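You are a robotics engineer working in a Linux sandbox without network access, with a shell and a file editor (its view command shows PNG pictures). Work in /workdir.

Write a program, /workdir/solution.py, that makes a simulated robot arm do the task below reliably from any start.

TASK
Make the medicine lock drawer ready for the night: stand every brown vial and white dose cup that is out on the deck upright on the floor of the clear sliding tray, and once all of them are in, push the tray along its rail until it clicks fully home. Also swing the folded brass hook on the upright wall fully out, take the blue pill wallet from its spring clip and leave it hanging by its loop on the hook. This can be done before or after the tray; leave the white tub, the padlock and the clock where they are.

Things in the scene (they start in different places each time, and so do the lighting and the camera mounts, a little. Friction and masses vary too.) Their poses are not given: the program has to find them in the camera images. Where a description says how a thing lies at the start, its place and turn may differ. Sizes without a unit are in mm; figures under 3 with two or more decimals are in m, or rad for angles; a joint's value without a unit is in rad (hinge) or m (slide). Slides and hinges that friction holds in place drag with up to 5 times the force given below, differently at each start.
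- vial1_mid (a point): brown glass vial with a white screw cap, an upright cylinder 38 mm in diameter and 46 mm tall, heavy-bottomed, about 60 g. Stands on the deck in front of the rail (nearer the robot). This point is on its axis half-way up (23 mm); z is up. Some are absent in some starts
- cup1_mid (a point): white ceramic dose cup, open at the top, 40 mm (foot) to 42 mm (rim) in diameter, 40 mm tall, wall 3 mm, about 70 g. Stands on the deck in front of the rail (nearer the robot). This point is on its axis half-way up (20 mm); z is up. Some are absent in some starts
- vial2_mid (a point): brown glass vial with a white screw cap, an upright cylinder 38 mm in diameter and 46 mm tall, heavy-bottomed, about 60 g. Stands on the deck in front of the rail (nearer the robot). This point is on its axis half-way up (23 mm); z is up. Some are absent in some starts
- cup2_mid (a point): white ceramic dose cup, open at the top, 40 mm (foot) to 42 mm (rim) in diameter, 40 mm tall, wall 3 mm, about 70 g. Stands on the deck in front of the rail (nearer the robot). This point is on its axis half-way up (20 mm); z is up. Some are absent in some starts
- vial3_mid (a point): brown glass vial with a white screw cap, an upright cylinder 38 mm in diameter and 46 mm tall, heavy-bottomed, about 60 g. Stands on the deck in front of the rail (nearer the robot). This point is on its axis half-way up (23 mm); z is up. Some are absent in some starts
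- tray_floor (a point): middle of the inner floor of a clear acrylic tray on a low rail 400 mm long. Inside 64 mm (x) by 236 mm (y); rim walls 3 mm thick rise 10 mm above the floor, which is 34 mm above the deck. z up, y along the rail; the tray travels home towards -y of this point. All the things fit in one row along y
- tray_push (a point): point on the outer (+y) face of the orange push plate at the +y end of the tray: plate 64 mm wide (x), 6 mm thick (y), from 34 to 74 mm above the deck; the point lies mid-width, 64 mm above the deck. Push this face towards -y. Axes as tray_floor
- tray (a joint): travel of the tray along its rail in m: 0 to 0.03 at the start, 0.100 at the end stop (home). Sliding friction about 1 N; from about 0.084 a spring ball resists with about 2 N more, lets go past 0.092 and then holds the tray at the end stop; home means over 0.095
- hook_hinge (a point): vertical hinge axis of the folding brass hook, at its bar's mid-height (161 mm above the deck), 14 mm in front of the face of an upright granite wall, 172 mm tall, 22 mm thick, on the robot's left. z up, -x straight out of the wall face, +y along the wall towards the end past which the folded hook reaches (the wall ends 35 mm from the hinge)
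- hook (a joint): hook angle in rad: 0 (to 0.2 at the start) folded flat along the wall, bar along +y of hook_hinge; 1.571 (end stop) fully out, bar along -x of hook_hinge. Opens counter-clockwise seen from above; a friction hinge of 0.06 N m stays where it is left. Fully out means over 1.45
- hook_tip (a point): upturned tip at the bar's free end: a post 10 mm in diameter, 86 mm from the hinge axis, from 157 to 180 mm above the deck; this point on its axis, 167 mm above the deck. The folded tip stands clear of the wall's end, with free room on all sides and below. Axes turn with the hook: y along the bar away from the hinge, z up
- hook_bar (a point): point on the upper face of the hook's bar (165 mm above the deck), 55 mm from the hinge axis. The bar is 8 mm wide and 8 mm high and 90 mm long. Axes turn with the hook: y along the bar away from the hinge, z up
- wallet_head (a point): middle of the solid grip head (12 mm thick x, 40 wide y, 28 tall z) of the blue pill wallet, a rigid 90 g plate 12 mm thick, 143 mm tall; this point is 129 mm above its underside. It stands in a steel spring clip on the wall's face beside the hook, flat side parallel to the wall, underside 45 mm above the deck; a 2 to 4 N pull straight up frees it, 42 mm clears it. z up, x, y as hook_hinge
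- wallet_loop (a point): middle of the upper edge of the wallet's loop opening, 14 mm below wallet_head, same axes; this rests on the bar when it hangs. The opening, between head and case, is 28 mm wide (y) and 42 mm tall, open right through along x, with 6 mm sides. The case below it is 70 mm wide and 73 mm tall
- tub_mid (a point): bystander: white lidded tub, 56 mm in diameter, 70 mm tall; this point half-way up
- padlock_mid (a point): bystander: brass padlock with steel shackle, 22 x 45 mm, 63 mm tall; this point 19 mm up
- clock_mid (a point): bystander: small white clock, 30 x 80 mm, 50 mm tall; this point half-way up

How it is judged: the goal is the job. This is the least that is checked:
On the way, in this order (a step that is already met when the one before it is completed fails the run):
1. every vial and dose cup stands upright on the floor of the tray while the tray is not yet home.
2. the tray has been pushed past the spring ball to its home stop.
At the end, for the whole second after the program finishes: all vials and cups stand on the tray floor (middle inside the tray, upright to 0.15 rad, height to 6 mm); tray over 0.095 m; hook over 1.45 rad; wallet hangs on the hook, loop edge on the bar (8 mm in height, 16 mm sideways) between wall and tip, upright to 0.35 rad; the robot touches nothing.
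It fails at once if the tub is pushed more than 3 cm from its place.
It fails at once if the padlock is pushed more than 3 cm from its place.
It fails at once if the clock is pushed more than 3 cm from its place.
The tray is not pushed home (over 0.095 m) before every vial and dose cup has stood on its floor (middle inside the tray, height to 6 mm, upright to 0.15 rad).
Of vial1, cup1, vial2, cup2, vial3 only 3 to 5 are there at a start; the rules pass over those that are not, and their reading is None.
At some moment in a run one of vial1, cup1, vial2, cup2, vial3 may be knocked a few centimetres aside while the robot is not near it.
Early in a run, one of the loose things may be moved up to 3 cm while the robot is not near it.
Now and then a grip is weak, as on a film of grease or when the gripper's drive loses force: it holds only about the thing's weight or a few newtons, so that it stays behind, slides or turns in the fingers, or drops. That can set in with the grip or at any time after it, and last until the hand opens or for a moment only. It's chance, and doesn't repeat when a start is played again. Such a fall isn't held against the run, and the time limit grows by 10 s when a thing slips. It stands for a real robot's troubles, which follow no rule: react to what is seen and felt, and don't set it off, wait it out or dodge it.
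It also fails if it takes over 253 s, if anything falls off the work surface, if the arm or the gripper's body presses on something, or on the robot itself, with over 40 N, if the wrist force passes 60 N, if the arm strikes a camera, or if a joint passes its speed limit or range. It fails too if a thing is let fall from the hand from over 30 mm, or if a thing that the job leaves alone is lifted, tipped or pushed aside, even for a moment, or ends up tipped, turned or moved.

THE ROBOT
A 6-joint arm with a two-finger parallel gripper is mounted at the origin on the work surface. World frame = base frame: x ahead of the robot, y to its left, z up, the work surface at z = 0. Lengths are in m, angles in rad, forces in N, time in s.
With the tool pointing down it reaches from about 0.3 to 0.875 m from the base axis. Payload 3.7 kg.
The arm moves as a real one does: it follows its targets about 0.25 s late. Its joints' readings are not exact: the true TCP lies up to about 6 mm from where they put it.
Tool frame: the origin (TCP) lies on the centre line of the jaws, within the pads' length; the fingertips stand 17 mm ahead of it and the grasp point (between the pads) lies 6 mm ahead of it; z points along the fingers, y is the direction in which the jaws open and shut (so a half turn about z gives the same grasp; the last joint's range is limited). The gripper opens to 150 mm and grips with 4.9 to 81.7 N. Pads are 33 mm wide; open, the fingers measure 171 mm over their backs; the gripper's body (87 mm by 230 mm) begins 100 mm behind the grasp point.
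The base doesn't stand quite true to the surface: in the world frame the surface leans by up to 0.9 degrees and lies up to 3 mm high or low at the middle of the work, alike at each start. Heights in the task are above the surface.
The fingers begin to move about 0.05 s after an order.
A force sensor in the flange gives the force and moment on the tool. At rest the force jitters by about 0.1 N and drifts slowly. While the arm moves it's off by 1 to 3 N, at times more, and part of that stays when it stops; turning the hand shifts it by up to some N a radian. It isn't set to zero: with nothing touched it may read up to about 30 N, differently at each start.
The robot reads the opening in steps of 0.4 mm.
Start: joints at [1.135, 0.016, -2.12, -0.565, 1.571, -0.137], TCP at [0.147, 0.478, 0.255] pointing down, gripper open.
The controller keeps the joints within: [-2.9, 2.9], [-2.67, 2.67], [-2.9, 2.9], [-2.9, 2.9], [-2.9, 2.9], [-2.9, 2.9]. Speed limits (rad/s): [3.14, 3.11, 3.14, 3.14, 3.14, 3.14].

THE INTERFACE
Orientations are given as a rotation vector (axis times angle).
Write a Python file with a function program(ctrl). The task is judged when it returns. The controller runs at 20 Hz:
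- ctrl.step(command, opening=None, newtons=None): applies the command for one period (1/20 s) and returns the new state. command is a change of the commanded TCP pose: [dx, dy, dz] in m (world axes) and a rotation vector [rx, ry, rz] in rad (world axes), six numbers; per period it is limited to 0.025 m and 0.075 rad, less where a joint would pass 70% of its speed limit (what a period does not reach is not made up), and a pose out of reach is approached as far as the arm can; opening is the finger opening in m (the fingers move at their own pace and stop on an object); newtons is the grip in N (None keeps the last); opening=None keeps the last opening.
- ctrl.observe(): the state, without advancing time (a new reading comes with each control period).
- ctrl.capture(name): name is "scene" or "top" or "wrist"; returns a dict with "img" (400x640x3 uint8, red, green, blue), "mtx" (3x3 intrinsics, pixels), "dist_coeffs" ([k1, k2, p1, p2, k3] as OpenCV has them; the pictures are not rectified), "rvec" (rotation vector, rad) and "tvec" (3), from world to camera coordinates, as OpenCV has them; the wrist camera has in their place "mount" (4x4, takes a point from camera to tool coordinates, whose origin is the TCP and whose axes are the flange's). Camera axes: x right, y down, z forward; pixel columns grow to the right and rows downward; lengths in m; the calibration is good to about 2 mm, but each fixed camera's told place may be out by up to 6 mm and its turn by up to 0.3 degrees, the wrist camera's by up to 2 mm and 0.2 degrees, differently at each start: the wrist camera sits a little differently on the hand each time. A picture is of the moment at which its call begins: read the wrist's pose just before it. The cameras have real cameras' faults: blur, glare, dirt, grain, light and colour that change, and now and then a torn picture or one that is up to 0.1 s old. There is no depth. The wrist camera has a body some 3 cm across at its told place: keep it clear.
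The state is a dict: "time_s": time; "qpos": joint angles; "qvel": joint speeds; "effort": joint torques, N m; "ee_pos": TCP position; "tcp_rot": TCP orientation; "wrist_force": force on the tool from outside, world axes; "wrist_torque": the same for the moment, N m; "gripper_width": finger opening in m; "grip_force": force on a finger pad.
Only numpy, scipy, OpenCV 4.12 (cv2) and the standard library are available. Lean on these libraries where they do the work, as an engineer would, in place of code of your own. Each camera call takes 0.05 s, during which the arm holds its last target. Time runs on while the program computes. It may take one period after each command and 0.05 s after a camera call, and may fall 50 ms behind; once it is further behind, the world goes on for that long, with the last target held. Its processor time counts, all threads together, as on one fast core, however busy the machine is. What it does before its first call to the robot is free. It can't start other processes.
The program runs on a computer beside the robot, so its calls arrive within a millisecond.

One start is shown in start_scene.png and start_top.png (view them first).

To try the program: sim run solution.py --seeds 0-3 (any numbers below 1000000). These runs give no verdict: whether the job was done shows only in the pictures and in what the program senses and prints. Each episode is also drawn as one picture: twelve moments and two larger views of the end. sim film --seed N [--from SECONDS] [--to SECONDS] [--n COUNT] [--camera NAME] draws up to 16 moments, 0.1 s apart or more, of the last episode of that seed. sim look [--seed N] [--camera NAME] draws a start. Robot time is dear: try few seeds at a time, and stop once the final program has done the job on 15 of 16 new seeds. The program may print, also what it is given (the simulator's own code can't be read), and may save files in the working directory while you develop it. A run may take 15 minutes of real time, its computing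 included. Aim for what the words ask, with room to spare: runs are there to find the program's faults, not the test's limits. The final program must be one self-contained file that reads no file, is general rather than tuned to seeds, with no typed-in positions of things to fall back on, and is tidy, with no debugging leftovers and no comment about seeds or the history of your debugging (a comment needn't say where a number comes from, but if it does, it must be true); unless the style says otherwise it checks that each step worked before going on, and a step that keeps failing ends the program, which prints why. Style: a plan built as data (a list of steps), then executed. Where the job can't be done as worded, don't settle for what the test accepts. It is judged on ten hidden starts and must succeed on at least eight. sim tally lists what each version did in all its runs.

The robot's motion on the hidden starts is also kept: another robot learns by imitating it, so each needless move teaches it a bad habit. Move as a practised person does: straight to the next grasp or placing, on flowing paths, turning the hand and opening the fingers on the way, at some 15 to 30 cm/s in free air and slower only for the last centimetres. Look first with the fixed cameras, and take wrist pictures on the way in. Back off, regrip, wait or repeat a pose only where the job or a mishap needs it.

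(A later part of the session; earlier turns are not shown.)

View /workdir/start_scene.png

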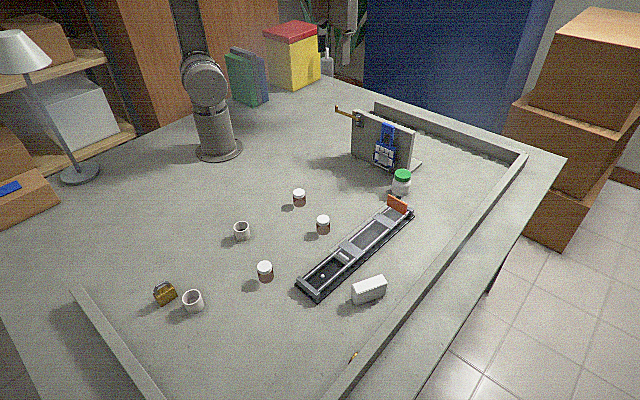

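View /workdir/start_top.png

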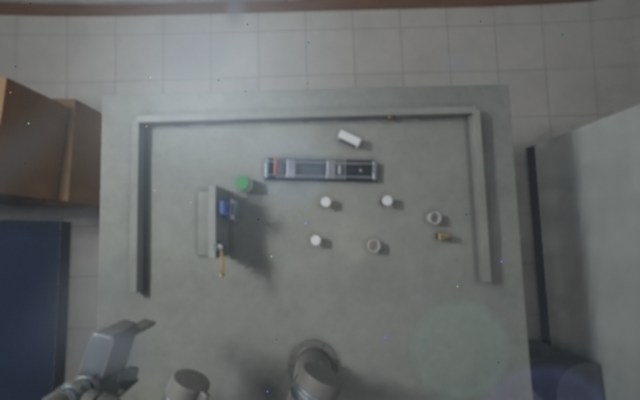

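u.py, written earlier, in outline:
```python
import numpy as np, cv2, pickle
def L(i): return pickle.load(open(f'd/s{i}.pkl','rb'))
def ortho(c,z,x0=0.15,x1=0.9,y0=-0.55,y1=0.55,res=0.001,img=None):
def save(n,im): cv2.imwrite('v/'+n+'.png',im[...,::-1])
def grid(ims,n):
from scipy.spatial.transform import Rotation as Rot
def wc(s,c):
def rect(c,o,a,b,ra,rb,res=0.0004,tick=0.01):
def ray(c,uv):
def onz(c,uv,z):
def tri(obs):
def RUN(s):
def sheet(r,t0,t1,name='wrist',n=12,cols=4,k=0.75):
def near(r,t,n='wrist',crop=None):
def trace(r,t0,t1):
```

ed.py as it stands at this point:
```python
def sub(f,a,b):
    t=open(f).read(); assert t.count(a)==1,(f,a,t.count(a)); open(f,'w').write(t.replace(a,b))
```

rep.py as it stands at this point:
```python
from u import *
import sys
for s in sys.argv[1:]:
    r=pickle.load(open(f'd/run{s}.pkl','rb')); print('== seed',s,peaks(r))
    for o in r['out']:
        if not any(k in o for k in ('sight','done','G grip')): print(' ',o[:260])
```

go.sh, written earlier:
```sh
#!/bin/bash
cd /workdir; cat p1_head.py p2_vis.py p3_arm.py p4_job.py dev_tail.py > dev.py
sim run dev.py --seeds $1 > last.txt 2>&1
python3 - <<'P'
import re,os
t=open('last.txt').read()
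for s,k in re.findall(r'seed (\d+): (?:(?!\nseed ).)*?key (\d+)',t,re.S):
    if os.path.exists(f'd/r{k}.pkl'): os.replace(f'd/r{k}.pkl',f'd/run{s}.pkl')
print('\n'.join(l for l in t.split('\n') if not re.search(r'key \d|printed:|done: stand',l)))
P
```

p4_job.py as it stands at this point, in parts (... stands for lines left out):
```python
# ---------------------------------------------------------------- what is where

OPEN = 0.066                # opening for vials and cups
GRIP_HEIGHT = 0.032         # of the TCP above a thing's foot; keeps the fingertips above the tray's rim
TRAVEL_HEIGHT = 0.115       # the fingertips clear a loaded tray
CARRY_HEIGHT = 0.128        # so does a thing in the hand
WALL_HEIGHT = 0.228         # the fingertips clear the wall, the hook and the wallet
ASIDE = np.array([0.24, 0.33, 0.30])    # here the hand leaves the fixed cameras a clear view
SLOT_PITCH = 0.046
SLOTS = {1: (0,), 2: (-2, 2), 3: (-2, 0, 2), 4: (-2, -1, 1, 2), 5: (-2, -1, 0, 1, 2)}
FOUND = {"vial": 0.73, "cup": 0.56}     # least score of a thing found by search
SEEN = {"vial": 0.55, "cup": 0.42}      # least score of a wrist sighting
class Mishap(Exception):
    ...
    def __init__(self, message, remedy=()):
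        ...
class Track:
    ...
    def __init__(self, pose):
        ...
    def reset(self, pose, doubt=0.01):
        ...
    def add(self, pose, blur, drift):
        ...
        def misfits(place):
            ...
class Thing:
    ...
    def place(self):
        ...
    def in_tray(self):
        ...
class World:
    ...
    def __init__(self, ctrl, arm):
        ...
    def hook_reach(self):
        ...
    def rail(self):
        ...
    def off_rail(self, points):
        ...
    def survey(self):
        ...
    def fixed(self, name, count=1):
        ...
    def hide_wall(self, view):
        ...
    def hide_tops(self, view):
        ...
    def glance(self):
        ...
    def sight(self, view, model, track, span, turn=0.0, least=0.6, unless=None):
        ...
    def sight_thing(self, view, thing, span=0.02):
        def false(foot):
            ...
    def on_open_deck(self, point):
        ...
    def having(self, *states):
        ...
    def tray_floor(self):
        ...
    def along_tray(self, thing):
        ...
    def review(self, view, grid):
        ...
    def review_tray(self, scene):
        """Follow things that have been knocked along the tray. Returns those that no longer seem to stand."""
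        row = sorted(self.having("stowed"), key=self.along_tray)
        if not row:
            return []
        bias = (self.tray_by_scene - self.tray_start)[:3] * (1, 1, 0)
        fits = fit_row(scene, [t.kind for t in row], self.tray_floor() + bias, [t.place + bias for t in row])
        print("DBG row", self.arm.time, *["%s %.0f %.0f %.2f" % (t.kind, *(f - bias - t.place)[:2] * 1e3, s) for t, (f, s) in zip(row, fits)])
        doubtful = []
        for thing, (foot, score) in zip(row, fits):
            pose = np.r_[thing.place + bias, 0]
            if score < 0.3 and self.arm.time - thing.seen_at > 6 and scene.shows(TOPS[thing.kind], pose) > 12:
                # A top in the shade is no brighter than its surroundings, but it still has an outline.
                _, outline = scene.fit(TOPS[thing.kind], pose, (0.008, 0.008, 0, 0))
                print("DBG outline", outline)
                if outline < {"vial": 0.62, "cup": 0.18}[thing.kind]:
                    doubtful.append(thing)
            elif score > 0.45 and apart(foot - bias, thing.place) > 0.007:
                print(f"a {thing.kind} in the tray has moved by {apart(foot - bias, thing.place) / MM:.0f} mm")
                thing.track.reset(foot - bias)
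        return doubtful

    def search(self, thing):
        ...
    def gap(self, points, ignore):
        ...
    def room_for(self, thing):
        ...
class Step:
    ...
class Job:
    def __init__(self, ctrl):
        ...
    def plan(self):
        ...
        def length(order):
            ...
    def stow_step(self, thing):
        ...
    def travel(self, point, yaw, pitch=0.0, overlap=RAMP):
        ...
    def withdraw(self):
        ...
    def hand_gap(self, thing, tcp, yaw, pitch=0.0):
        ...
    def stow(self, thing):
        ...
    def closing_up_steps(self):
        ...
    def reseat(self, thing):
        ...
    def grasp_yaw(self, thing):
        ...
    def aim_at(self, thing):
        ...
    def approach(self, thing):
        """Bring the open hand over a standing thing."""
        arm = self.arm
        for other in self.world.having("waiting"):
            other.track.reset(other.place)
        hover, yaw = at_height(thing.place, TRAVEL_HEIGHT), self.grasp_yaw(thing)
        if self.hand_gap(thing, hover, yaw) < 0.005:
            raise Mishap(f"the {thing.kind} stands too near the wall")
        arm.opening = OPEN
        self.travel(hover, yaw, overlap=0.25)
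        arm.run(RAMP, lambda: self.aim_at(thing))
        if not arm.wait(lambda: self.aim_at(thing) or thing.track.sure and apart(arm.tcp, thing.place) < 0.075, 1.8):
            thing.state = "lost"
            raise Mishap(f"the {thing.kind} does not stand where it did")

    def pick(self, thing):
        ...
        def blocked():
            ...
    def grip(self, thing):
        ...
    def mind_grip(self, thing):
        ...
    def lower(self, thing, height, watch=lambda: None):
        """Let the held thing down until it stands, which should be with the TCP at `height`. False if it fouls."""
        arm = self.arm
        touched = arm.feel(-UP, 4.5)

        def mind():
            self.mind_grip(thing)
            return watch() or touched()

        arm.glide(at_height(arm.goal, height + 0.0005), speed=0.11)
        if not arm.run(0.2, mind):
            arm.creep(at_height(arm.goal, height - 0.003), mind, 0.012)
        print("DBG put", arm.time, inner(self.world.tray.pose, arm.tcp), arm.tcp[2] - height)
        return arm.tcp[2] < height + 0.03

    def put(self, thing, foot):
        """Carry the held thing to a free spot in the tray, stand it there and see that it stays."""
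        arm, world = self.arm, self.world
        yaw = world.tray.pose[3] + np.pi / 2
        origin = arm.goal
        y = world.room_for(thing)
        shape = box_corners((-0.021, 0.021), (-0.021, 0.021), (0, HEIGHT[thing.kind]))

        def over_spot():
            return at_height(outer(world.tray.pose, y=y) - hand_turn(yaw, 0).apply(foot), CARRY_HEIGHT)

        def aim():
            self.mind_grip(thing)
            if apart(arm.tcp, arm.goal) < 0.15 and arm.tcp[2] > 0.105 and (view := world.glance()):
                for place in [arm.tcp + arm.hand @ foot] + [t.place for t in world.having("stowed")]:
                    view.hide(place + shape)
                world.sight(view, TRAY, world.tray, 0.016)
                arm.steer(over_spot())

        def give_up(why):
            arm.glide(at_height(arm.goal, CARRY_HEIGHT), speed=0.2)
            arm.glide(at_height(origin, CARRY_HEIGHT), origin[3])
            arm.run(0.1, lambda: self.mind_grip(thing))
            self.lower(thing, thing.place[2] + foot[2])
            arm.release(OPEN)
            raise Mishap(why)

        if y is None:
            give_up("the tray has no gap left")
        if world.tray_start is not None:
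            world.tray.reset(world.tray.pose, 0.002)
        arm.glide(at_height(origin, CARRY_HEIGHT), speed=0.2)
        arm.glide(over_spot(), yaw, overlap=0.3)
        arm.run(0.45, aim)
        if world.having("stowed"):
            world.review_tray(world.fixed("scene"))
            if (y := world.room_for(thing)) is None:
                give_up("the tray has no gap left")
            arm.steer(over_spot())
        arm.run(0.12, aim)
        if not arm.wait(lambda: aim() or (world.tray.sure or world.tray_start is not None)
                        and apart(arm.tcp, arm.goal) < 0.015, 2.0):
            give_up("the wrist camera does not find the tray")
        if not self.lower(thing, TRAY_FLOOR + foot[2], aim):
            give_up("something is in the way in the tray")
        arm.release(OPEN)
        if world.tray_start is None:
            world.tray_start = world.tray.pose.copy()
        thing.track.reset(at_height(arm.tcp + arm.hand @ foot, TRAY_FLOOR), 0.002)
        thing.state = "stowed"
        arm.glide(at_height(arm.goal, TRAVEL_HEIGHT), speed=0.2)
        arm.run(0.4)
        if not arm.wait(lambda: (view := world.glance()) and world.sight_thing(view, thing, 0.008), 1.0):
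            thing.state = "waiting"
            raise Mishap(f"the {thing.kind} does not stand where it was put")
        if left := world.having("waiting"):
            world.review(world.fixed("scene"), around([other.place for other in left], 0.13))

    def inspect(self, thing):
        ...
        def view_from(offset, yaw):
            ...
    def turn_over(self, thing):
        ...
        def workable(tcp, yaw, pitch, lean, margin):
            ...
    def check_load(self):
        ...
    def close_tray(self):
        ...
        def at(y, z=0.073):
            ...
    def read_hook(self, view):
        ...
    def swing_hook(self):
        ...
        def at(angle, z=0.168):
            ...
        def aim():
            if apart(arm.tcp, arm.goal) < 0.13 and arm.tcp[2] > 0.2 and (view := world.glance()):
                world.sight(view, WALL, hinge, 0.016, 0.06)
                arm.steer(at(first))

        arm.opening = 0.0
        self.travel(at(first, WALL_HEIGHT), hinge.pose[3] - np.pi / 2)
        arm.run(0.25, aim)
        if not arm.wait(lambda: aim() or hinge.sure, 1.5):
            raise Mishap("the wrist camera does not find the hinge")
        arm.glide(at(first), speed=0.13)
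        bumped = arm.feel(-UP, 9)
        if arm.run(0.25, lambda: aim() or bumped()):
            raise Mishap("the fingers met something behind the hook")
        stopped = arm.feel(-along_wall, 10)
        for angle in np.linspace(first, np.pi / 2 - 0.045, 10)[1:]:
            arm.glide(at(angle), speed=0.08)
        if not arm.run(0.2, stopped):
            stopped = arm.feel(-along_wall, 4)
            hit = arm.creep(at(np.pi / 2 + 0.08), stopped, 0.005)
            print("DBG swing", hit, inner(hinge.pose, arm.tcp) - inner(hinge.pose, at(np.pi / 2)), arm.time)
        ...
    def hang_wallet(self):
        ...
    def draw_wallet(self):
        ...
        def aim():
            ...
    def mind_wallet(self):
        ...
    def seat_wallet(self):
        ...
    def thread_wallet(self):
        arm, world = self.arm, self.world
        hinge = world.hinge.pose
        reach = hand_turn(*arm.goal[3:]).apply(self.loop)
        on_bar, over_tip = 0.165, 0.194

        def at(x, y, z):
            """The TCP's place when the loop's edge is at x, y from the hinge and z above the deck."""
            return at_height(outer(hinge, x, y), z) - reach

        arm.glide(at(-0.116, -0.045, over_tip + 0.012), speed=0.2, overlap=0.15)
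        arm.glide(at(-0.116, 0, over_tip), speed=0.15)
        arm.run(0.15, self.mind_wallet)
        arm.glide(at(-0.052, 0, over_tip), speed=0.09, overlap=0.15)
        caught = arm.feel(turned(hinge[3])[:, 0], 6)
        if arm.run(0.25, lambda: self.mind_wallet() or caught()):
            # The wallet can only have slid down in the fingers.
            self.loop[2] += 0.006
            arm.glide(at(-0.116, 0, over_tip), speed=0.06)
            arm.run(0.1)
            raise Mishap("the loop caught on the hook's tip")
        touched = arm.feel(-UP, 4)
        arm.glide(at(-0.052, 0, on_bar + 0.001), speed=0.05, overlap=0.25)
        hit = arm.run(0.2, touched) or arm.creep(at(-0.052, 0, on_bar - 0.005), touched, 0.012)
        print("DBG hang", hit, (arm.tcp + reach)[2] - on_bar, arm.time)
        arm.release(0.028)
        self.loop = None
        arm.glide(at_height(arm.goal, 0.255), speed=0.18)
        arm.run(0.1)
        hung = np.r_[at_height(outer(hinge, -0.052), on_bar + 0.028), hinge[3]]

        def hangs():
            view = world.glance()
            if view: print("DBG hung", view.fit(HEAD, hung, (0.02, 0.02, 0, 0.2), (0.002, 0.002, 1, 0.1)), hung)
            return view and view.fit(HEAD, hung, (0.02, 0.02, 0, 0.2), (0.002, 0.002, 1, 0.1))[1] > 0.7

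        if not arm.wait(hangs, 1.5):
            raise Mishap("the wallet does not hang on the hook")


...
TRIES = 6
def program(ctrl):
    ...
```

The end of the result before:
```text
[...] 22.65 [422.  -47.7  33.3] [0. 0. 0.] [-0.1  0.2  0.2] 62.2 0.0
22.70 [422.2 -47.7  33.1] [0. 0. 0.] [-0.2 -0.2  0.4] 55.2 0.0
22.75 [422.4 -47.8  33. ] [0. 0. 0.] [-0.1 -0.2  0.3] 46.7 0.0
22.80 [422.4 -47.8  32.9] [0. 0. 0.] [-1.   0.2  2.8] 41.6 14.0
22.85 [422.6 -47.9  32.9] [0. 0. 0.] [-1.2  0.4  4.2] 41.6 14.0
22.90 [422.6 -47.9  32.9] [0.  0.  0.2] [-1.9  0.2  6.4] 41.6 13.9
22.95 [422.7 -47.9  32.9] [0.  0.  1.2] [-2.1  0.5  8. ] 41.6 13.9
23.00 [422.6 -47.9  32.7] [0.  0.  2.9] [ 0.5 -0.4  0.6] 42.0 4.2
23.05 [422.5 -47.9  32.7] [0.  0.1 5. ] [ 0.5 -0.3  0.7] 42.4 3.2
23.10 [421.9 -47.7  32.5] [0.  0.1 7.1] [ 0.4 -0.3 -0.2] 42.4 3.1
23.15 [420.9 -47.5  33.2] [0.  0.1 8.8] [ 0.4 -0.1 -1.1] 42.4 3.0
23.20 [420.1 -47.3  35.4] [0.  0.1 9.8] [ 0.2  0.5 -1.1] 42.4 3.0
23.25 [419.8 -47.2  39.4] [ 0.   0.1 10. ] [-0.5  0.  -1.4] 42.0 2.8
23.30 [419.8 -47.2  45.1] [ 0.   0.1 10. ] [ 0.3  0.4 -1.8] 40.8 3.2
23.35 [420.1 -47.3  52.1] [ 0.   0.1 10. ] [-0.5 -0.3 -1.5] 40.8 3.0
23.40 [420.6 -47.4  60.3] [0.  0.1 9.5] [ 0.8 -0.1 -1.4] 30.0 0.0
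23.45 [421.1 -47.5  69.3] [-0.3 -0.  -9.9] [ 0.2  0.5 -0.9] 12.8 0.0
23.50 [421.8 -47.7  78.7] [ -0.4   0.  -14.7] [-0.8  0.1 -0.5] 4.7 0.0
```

```bash
cd /workdir; cat > t16.py <<'E'
import pickle,sys,numpy as np
n=0
for s in sys.argv[1:]:
    r=pickle.load(open(f'd/run{s}.pkl','rb')); S=r['steps']; i=0
    while i<len(S):
        st,c,op=S[i]
        if op==0 and st['gripper_width']>0.01 and st['grip_force']>10:
            j=i
            while j<len(S) and S[j][2]==0 and S[j][0]['gripper_width']>0.008: j+=1
            if j-i>4:
                n+=1
                f=np.array([x[0]['grip_force'] for x in S[i:j]]); w=np.array([x[0]['gripper_width'] for x in S[i:j]]); T=np.array([x[0]['time_s'] for x in S[i:j]])-st['time_s']
                low=f<9
                if low.any() or np.ptp(w[2:])>0.0009: print(s,'t%.1f'%st['time_s'],'w%.1f'%(w[2]*1e3),'dur %.1f'%T[-1],'low',(T[low][[0,-1]].round(2),np.median(f[low]).round(1)) if low.any() else None,'dw %.1f'%(np.ptp(w[2:])*1e3),'LOST' if j<len(S) and S[j][2]==0 else '')
            i=j
        i+=1
print(n)
E
python3 t16.py $(seq 0 31)
```

```text
3 t19.1 w41.6 dur 3.9 low None dw 1.2 
6 t24.9 w37.7 dur 2.7 low (array([1.8, 1.8]), np.float64(4.3)) dw 0.0 
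15 t3.9 w41.6 dur 4.3 low None dw 1.2 
17 t16.4 w37.7 dur 0.6 low (array([0.2 , 0.65]), np.float64(1.8)) dw 29.6 LOST
22 t41.0 w12.1 dur 0.6 low (array([0.6, 0.6]), np.float64(1.7)) dw 1.6 LOST
26 t22.8 w41.6 dur 0.6 low (array([0.2 , 0.65]), np.float64(3.0)) dw 29.6 LOST
26 t25.9 w40.5 dur 3.0 low (array([0.6, 0.7]), np.float64(5.8)) dw 0.0 
27 t17.6 w37.7 dur 3.5 low (array([0.65, 3.45]), np.float64(8.3)) dw 0.0 
27 t33.1 w12.1 dur 0.6 low (array([0.6, 0.6]), np.float64(1.1)) dw 1.9 LOST
29 t16.9 w41.2 dur 0.6 low (array([0.2 , 0.65]), np.float64(3.5)) dw 29.6 LOST
29 t34.8 w12.1 dur 0.6 low (array([0.2, 0.6]), np.float64(5.2)) dw 1.9 LOST
160
```

```bash
cd /workdir; cat > t17.py <<'E'
from u import *
import sys
ims=[]
for s in sys.argv[1:]:
    r=pickle.load(open(f'd/run{s}.pkl','rb')); S=[x[0] for x in r['steps']]
    T=np.array([x['time_s'] for x in S]);P=np.array([x['ee_pos'] for x in S]);W=np.array([x['gripper_width'] for x in S])
    V=np.linalg.norm(np.diff(P,axis=0),axis=1)/np.diff(T)
    im=np.full((420,1900,3),255,np.uint8); k=1900/T[-1]
    for v in np.arange(0,.41,.1): cv2.line(im,(0,int(410-v*1000)),(1900,int(410-v*1000)),(220,220,220))
    for t in range(0,int(T[-1]),2): cv2.putText(im,str(t),(int(t*k),12),0,.4,(0,0,0))
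    for t,y,c in((T[1:],V,(255,0,0)),(T,P[:,2],(0,0,255)),(T,W,(0,160,0))):
        cv2.polylines(im,[np.c_[t*k,410-y*1000].astype(np.int32)],False,c,1,cv2.LINE_AA)
    ims.append(im)
save('a',np.vstack(ims))
E
python3 t17.py 24 31
```

View /workdir/v/a.png

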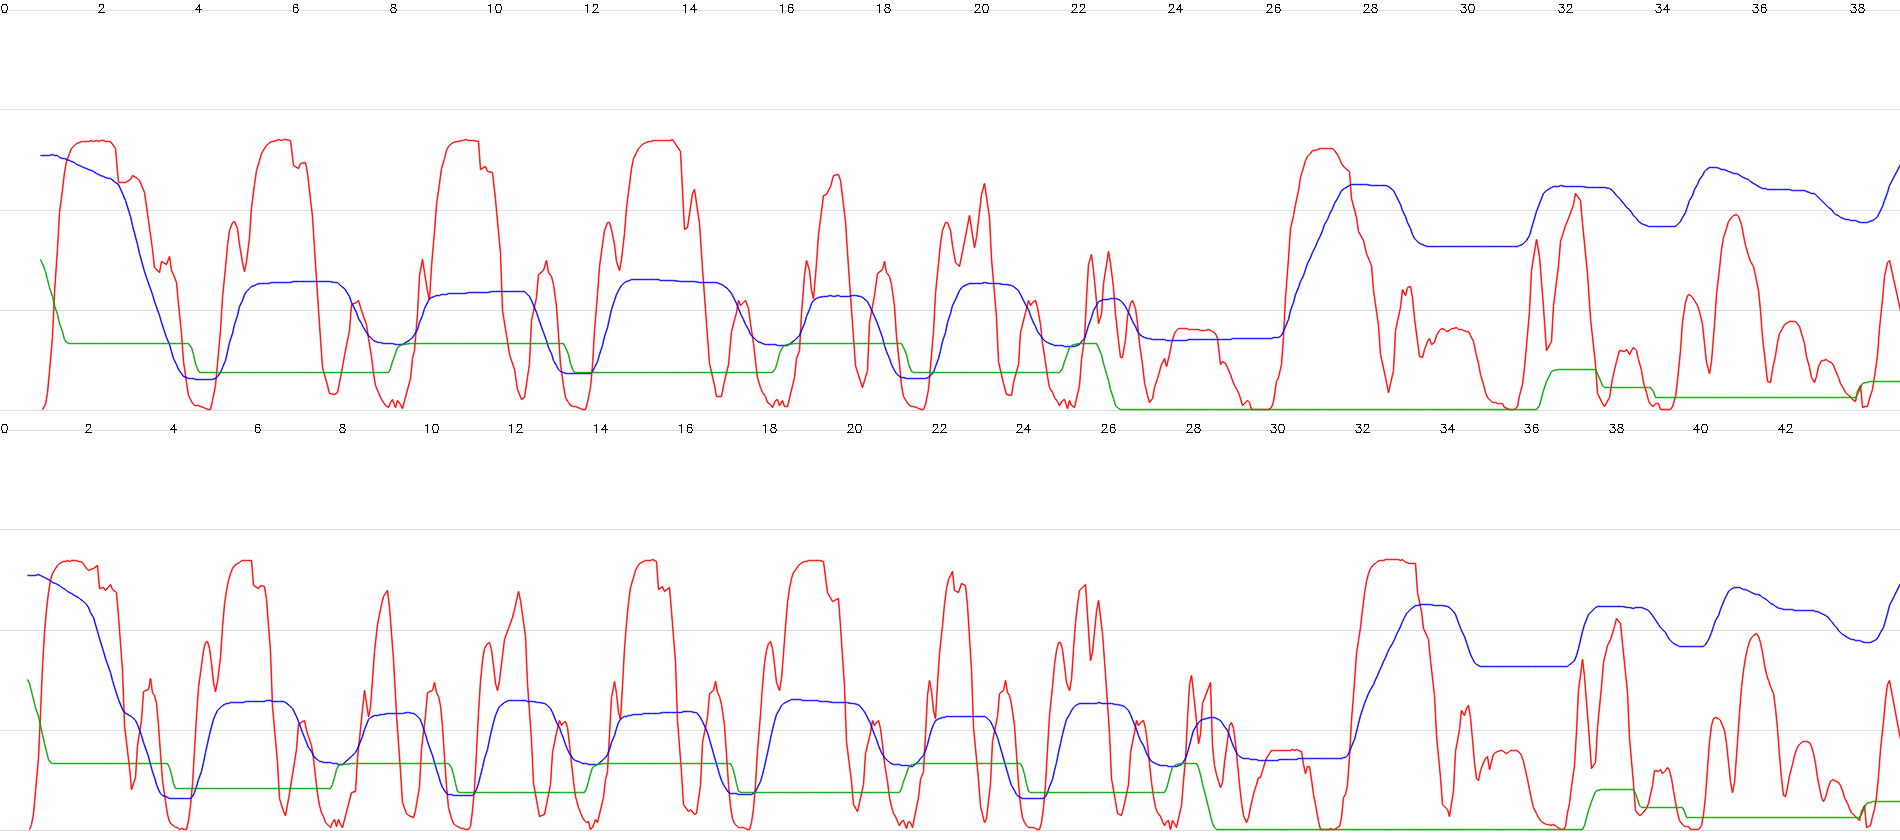

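```bash
cd /workdir; python3 - <<'E'
from ed import sub
sub('p4_job.py','''        arm.run(RAMP, lambda: self.aim_at(thing))
''','''        arm.run(RAMP, lambda: self.aim_at(thing))
        if not thing.in_tray and self.hand_gap(thing, at_height(arm.goal, LOOK_HEIGHT), yaw) > 0.012:
            arm.glide(at_height(arm.goal, LOOK_HEIGHT), speed=0.08)
''')
sub('p4_job.py','''TRAVEL_HEIGHT = ''','''LOOK_HEIGHT = 0.086         # the hand comes down this far before it is sure of a thing's place
TRAVEL_HEIGHT = ''')
sub('p4_job.py','''        arm.run(0.12, aim)
        if not arm.wait(lambda: aim() or (world.tray.sure or world.tray_start is not None)
                        and apart(arm.tcp, arm.goal) < 0.015, 2.0):
''','''        arm.run(0.3, aim)
        if not arm.wait(lambda: aim() or (world.tray.sure or world.tray_start is not None)
                        and apart(arm.sent, arm.goal) < 0.02, 2.0):
''')
sub('p4_job.py','''        arm.glide(at_height(arm.goal, height + 0.0005), speed=0.11)
''','''        arm.glide(at_height(arm.goal, height + 0.0005), speed=0.11, overlap=0.28)
''')
sub('p4_job.py','''            hit = arm.creep(at(np.pi / 2 + 0.08), stopped, 0.005)
            print("DBG swing", hit, ''','''            arm.creep(at(np.pi / 2 + 0.08), stopped, 0.005)
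            print("DBG swing", ''')
sub('p4_job.py','''        hit = arm.run(0.2, touched) or arm.creep(at(-0.052, 0, on_bar - 0.005), touched, 0.012)
        print("DBG hang", hit, ''','''        if not arm.run(0.2, touched):
            arm.creep(at(-0.052, 0, on_bar - 0.005), touched, 0.012)
        print("DBG hang", ''')
sub('p4_job.py','''            if view: print("DBG hung", view.fit(HEAD, hung, (0.02, 0.02, 0, 0.2), (0.002, 0.002, 1, 0.1)), hung)
''','')
E
./go.sh 25,32,33 | grep -v drawn; python3 t17.py 25 32; python3 rep.py 25 32 33 | cut -c1-130
```

View /workdir/v/a.png

```text
seed 25: ran (45.51 s, 0.51 s of it while the program computed)
  peaks (forces smoothed over 0.04 s; joint_speed as a share of its limit): {'wrist_N': 17.99, 'joint_speed': 0.42}
    The tray is loaded and home, and the wallet hangs on the hook.
seed 32: ran (49.2 s, 0.75 s of it while the program computed)
  peaks (forces smoothed over 0.04 s; joint_speed as a share of its limit): {'wrist_N': 22.65, 'joint_speed': 0.44}
    a cup in the tray has moved by 12 mm
    The tray is loaded and home, and the wallet hangs on the hook.
seed 33: ran (37.78 s, 0.82 s of it while the program computed)
  peaks (forces smoothed over 0.04 s; joint_speed as a share of its limit): {'wrist_N': 17.83, 'joint_speed': 0.47}
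    a cup in the tray has moved by 9 mm
    a vial in the tray has moved by 55 mm
    a vial in the tray has moved by 9 mm
    a vial in the tray has moved by 57 mm
    The tray is loaded and home, and the wallet hangs on the hook.
3 run

== seed 25 [(35.99, 15)]
  DBG survey [ 0.6943 -0.0733  0.034  -0.0445] 0.07846941025084123 [0.4939 0.1841 0.161  1.6243] [('vial', array([ 0.34, -0.28,  0
  DBG put 9.1917 [ 0.0006 -0.092   0.0319] -0.0020173365169347812
  DBG row 13.1417 vial 1 -2 0.90
  DBG put 14.5917 [ 0.0008 -0.0454  0.0337] -0.00017905132249404487
  DBG row 19.2917 vial 1 -2 0.86 cup 1 0 0.77
  DBG put 20.8917 [0.0012 0.0468 0.0335] -0.00027849750134510687
  DBG row 25.6417 vial 0 -1 0.84 cup 0 1 0.72 vial 4 -3 0.85
  DBG put 27.0917 [0.0007 0.0931 0.0338] -0.0002760378875598102
  DBG row 28.0417 vial 2 -3 0.79 cup 0 -1 0.62 vial 2 -4 0.72 cup 1 -1 0.52
  DBG push True 0.0003479933066975055 30.8417
  DBG swing [ 0.001  -0.      0.0006] 35.8917
  DBG hook 36.3917 1.5760000000000003 0.9381959915161133
  DBG wallet 39.0417 0.012059 [-0.0082 -0.1223  0.0283] [-0.8306 -0.9568  1.1494]
  DBG hang 0.00011021328804491914 43.0417
  DBG row 43.7917 vial 2 1 0.78 cup 2 3 0.72 vial 4 -0 0.78 cup 1 3 0.67
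  The tray is loaded and home, and the wallet hangs on the hook.
== seed 32 [(34.42, 23), (39.87, 13)]
  DBG survey [ 0.521  -0.2014  0.034   0.0204] 0.07400000000000001 [0.4571 0.3163 0.161  1.6262] [('vial', array([0.434, 0.012, 0.
  DBG put 8.05 [ 0.0006 -0.0911  0.0337] -7.644027686835864e-05
  DBG row 12.1 vial -0 0 0.77
  DBG put 13.5 [ 0.     -0.0456  0.0337] -0.00021312753431536324
  DBG row 18.5 vial -0 1 0.67 cup -1 2 0.72
  DBG put 19.95 [0.0004 0.0014 0.0338] -0.00011857223712516407
  DBG row 23.75 vial -0 0 0.79 cup -11 5 0.45 cup -1 1 0.53
  a cup in the tray has moved by 12 mm
  DBG put 25.15 [0.0003 0.0467 0.0338] -7.675527869772936e-05
  DBG row 28.95 vial 0 1 0.87 cup -2 0 0.62 cup -0 -1 0.54 vial -4 2 0.37
  DBG put 30.55 [0.0007 0.0928 0.0337] -6.75449439372644e-05
  DBG row 31.5 vial 0 1 0.66 cup -2 2 0.33 cup -0 1 0.40 vial -2 -0 0.80 vial 0 0 0.40
  DBG push True -0.0008102911195346924 34.3167
  DBG swing [0.0009 0.     0.0008] 39.7667
  DBG hook 40.2667 1.5695999999999994 0.9600486755371094
  DBG wallet 42.8667 0.012059 [-0.0066 -0.1195  0.0283] [-1.1615 -1.2229  1.5968]
  DBG hang 0.00014326864889724344 46.8167
  DBG row 47.5667 vial 0 3 0.84 cup -2 4 0.72 cup -0 3 0.73 vial -2 2 0.84 vial 0 0 0.85
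  The tray is loaded and home, and the wallet hangs on the hook.
== seed 33 [(23.51, 16), (28.51, 16)]
  DBG survey [ 0.5903 -0.1102  0.034  -0.0744] 0.09189527278552438 [0.4663 0.2238 0.161  1.5936] [('vial', array([ 0.462, -0.25 , 
  DBG put 8.525 [ 0.0004 -0.0914  0.0336] -0.00021905881992585752
  DBG row 12.425 cup -9 -0 0.67
  a cup in the tray has moved by 9 mm
  DBG put 13.825 [0.0004 0.0005 0.0336] -0.0001699991859885619
  DBG row 17.975 cup 1 -0 0.67 vial -6 -1 0.72
  DBG put 19.425 [0.0003 0.0929 0.0336] -0.00019008578228946194
  DBG row 20.375 cup -1 1 0.46 vial -6 -2 0.39 vial 6 -55 0.48
  a vial in the tray has moved by 55 mm
  DBG push True 0.00017096593888117628 23.4083
  DBG swing [0.001  0.0005 0.0007] 28.3583
  DBG hook 28.8583 1.5295999999999998 0.7985378265380859
  DBG wallet 31.4583 0.012059 [-0.0089 -0.1201  0.0283] [-0.867  -0.6665  1.2817]
  DBG hang 0.00015672292479723682 35.4083
  DBG row 36.1583 cup -1 3 0.73 vial -9 2 0.78 vial -14 55 0.79
  a vial in the tray has moved by 9 mm
  a vial in the tray has moved by 57 mm
  The tray is loaded and home, and the wallet hangs on the hook.
```

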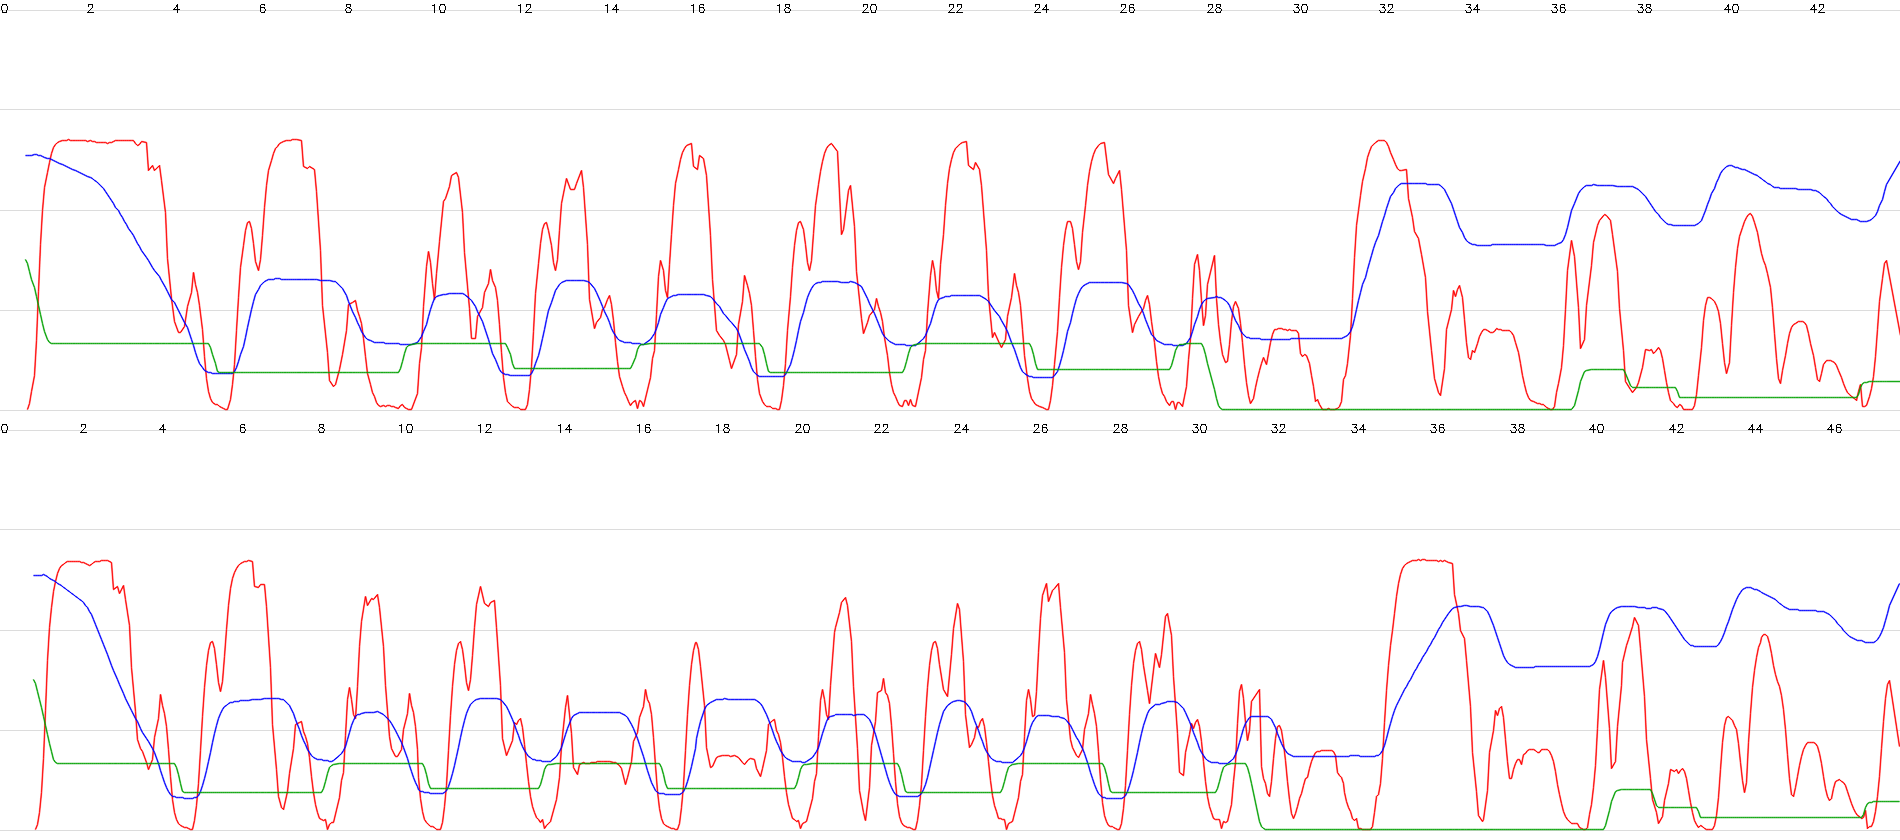

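```bash
cd /workdir; python3 - <<'E'
from ed import sub
sub('p4_job.py','''            elif score > 0.45 and apart(foot - bias, thing.place) > 0.007:
                print(f"a {thing.kind} in the tray has moved by {apart(foot - bias, thing.place) / MM:.0f} mm")
''','''            elif (shift := apart(foot - bias, thing.place)) > 0.007 and score > (0.45 if shift < 0.025 else 0.58):
                print(f"a {thing.kind} in the tray has moved by {shift / MM:.0f} mm")
''')
sub('p4_job.py','height - 0.003), mind','height - 0.005), mind')
E
cat > build.sh <<'E'
cd /workdir; cat p1_head.py p2_vis.py p3_arm.py p4_job.py | grep -v 'print("DBG' > solution.py; python3 -m py_compile solution.py
E
bash build.sh; python3 -m pyflakes solution.py 2>&1 | head; awk 'length>120{print FILENAME":"NR": "length}' solution.py; grep -n -i "dbg\|seed" solution.py; python3 - <<'E'
import re,ast
t=open('/workdir/solution.py').read()
tree=ast.parse(t)
names=[n.name for n in ast.walk(tree) if isinstance(n,(ast.FunctionDef,ast.ClassDef))]+[x.id for n in ast.walk(tree) if isinstance(n,ast.Assign) for tg in n.targets for x in ast.walk(tg) if isinstance(x,ast.Name)]+[x.attr for n in ast.walk(tree) if isinstance(n,ast.Assign) for tg in n.targets for x in ast.walk(tg) if isinstance(x,ast.Attribute)]
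print([n for n in set(names) if len(re.findall(r'\b'+n+r'\b',t))<2])
for f in ast.walk(tree):
    if isinstance(f,ast.FunctionDef):
        st={x.id for x in ast.walk(f) if isinstance(x,ast.Name) and isinstance(x.ctx,ast.Store)}; ld={x.id for x in ast.walk(f) if isinstance(x,ast.Name) and isinstance(x.ctx,ast.Load)}
        if st-ld-{'_'}: print(f.name,st-ld)
print(len(re.findall(r'\n\n\n\n',t)), len(t.split('\n')))
E
```

```text
solution.py:1215: 122
solution.py:1245: 127
['program']
0 1481
```

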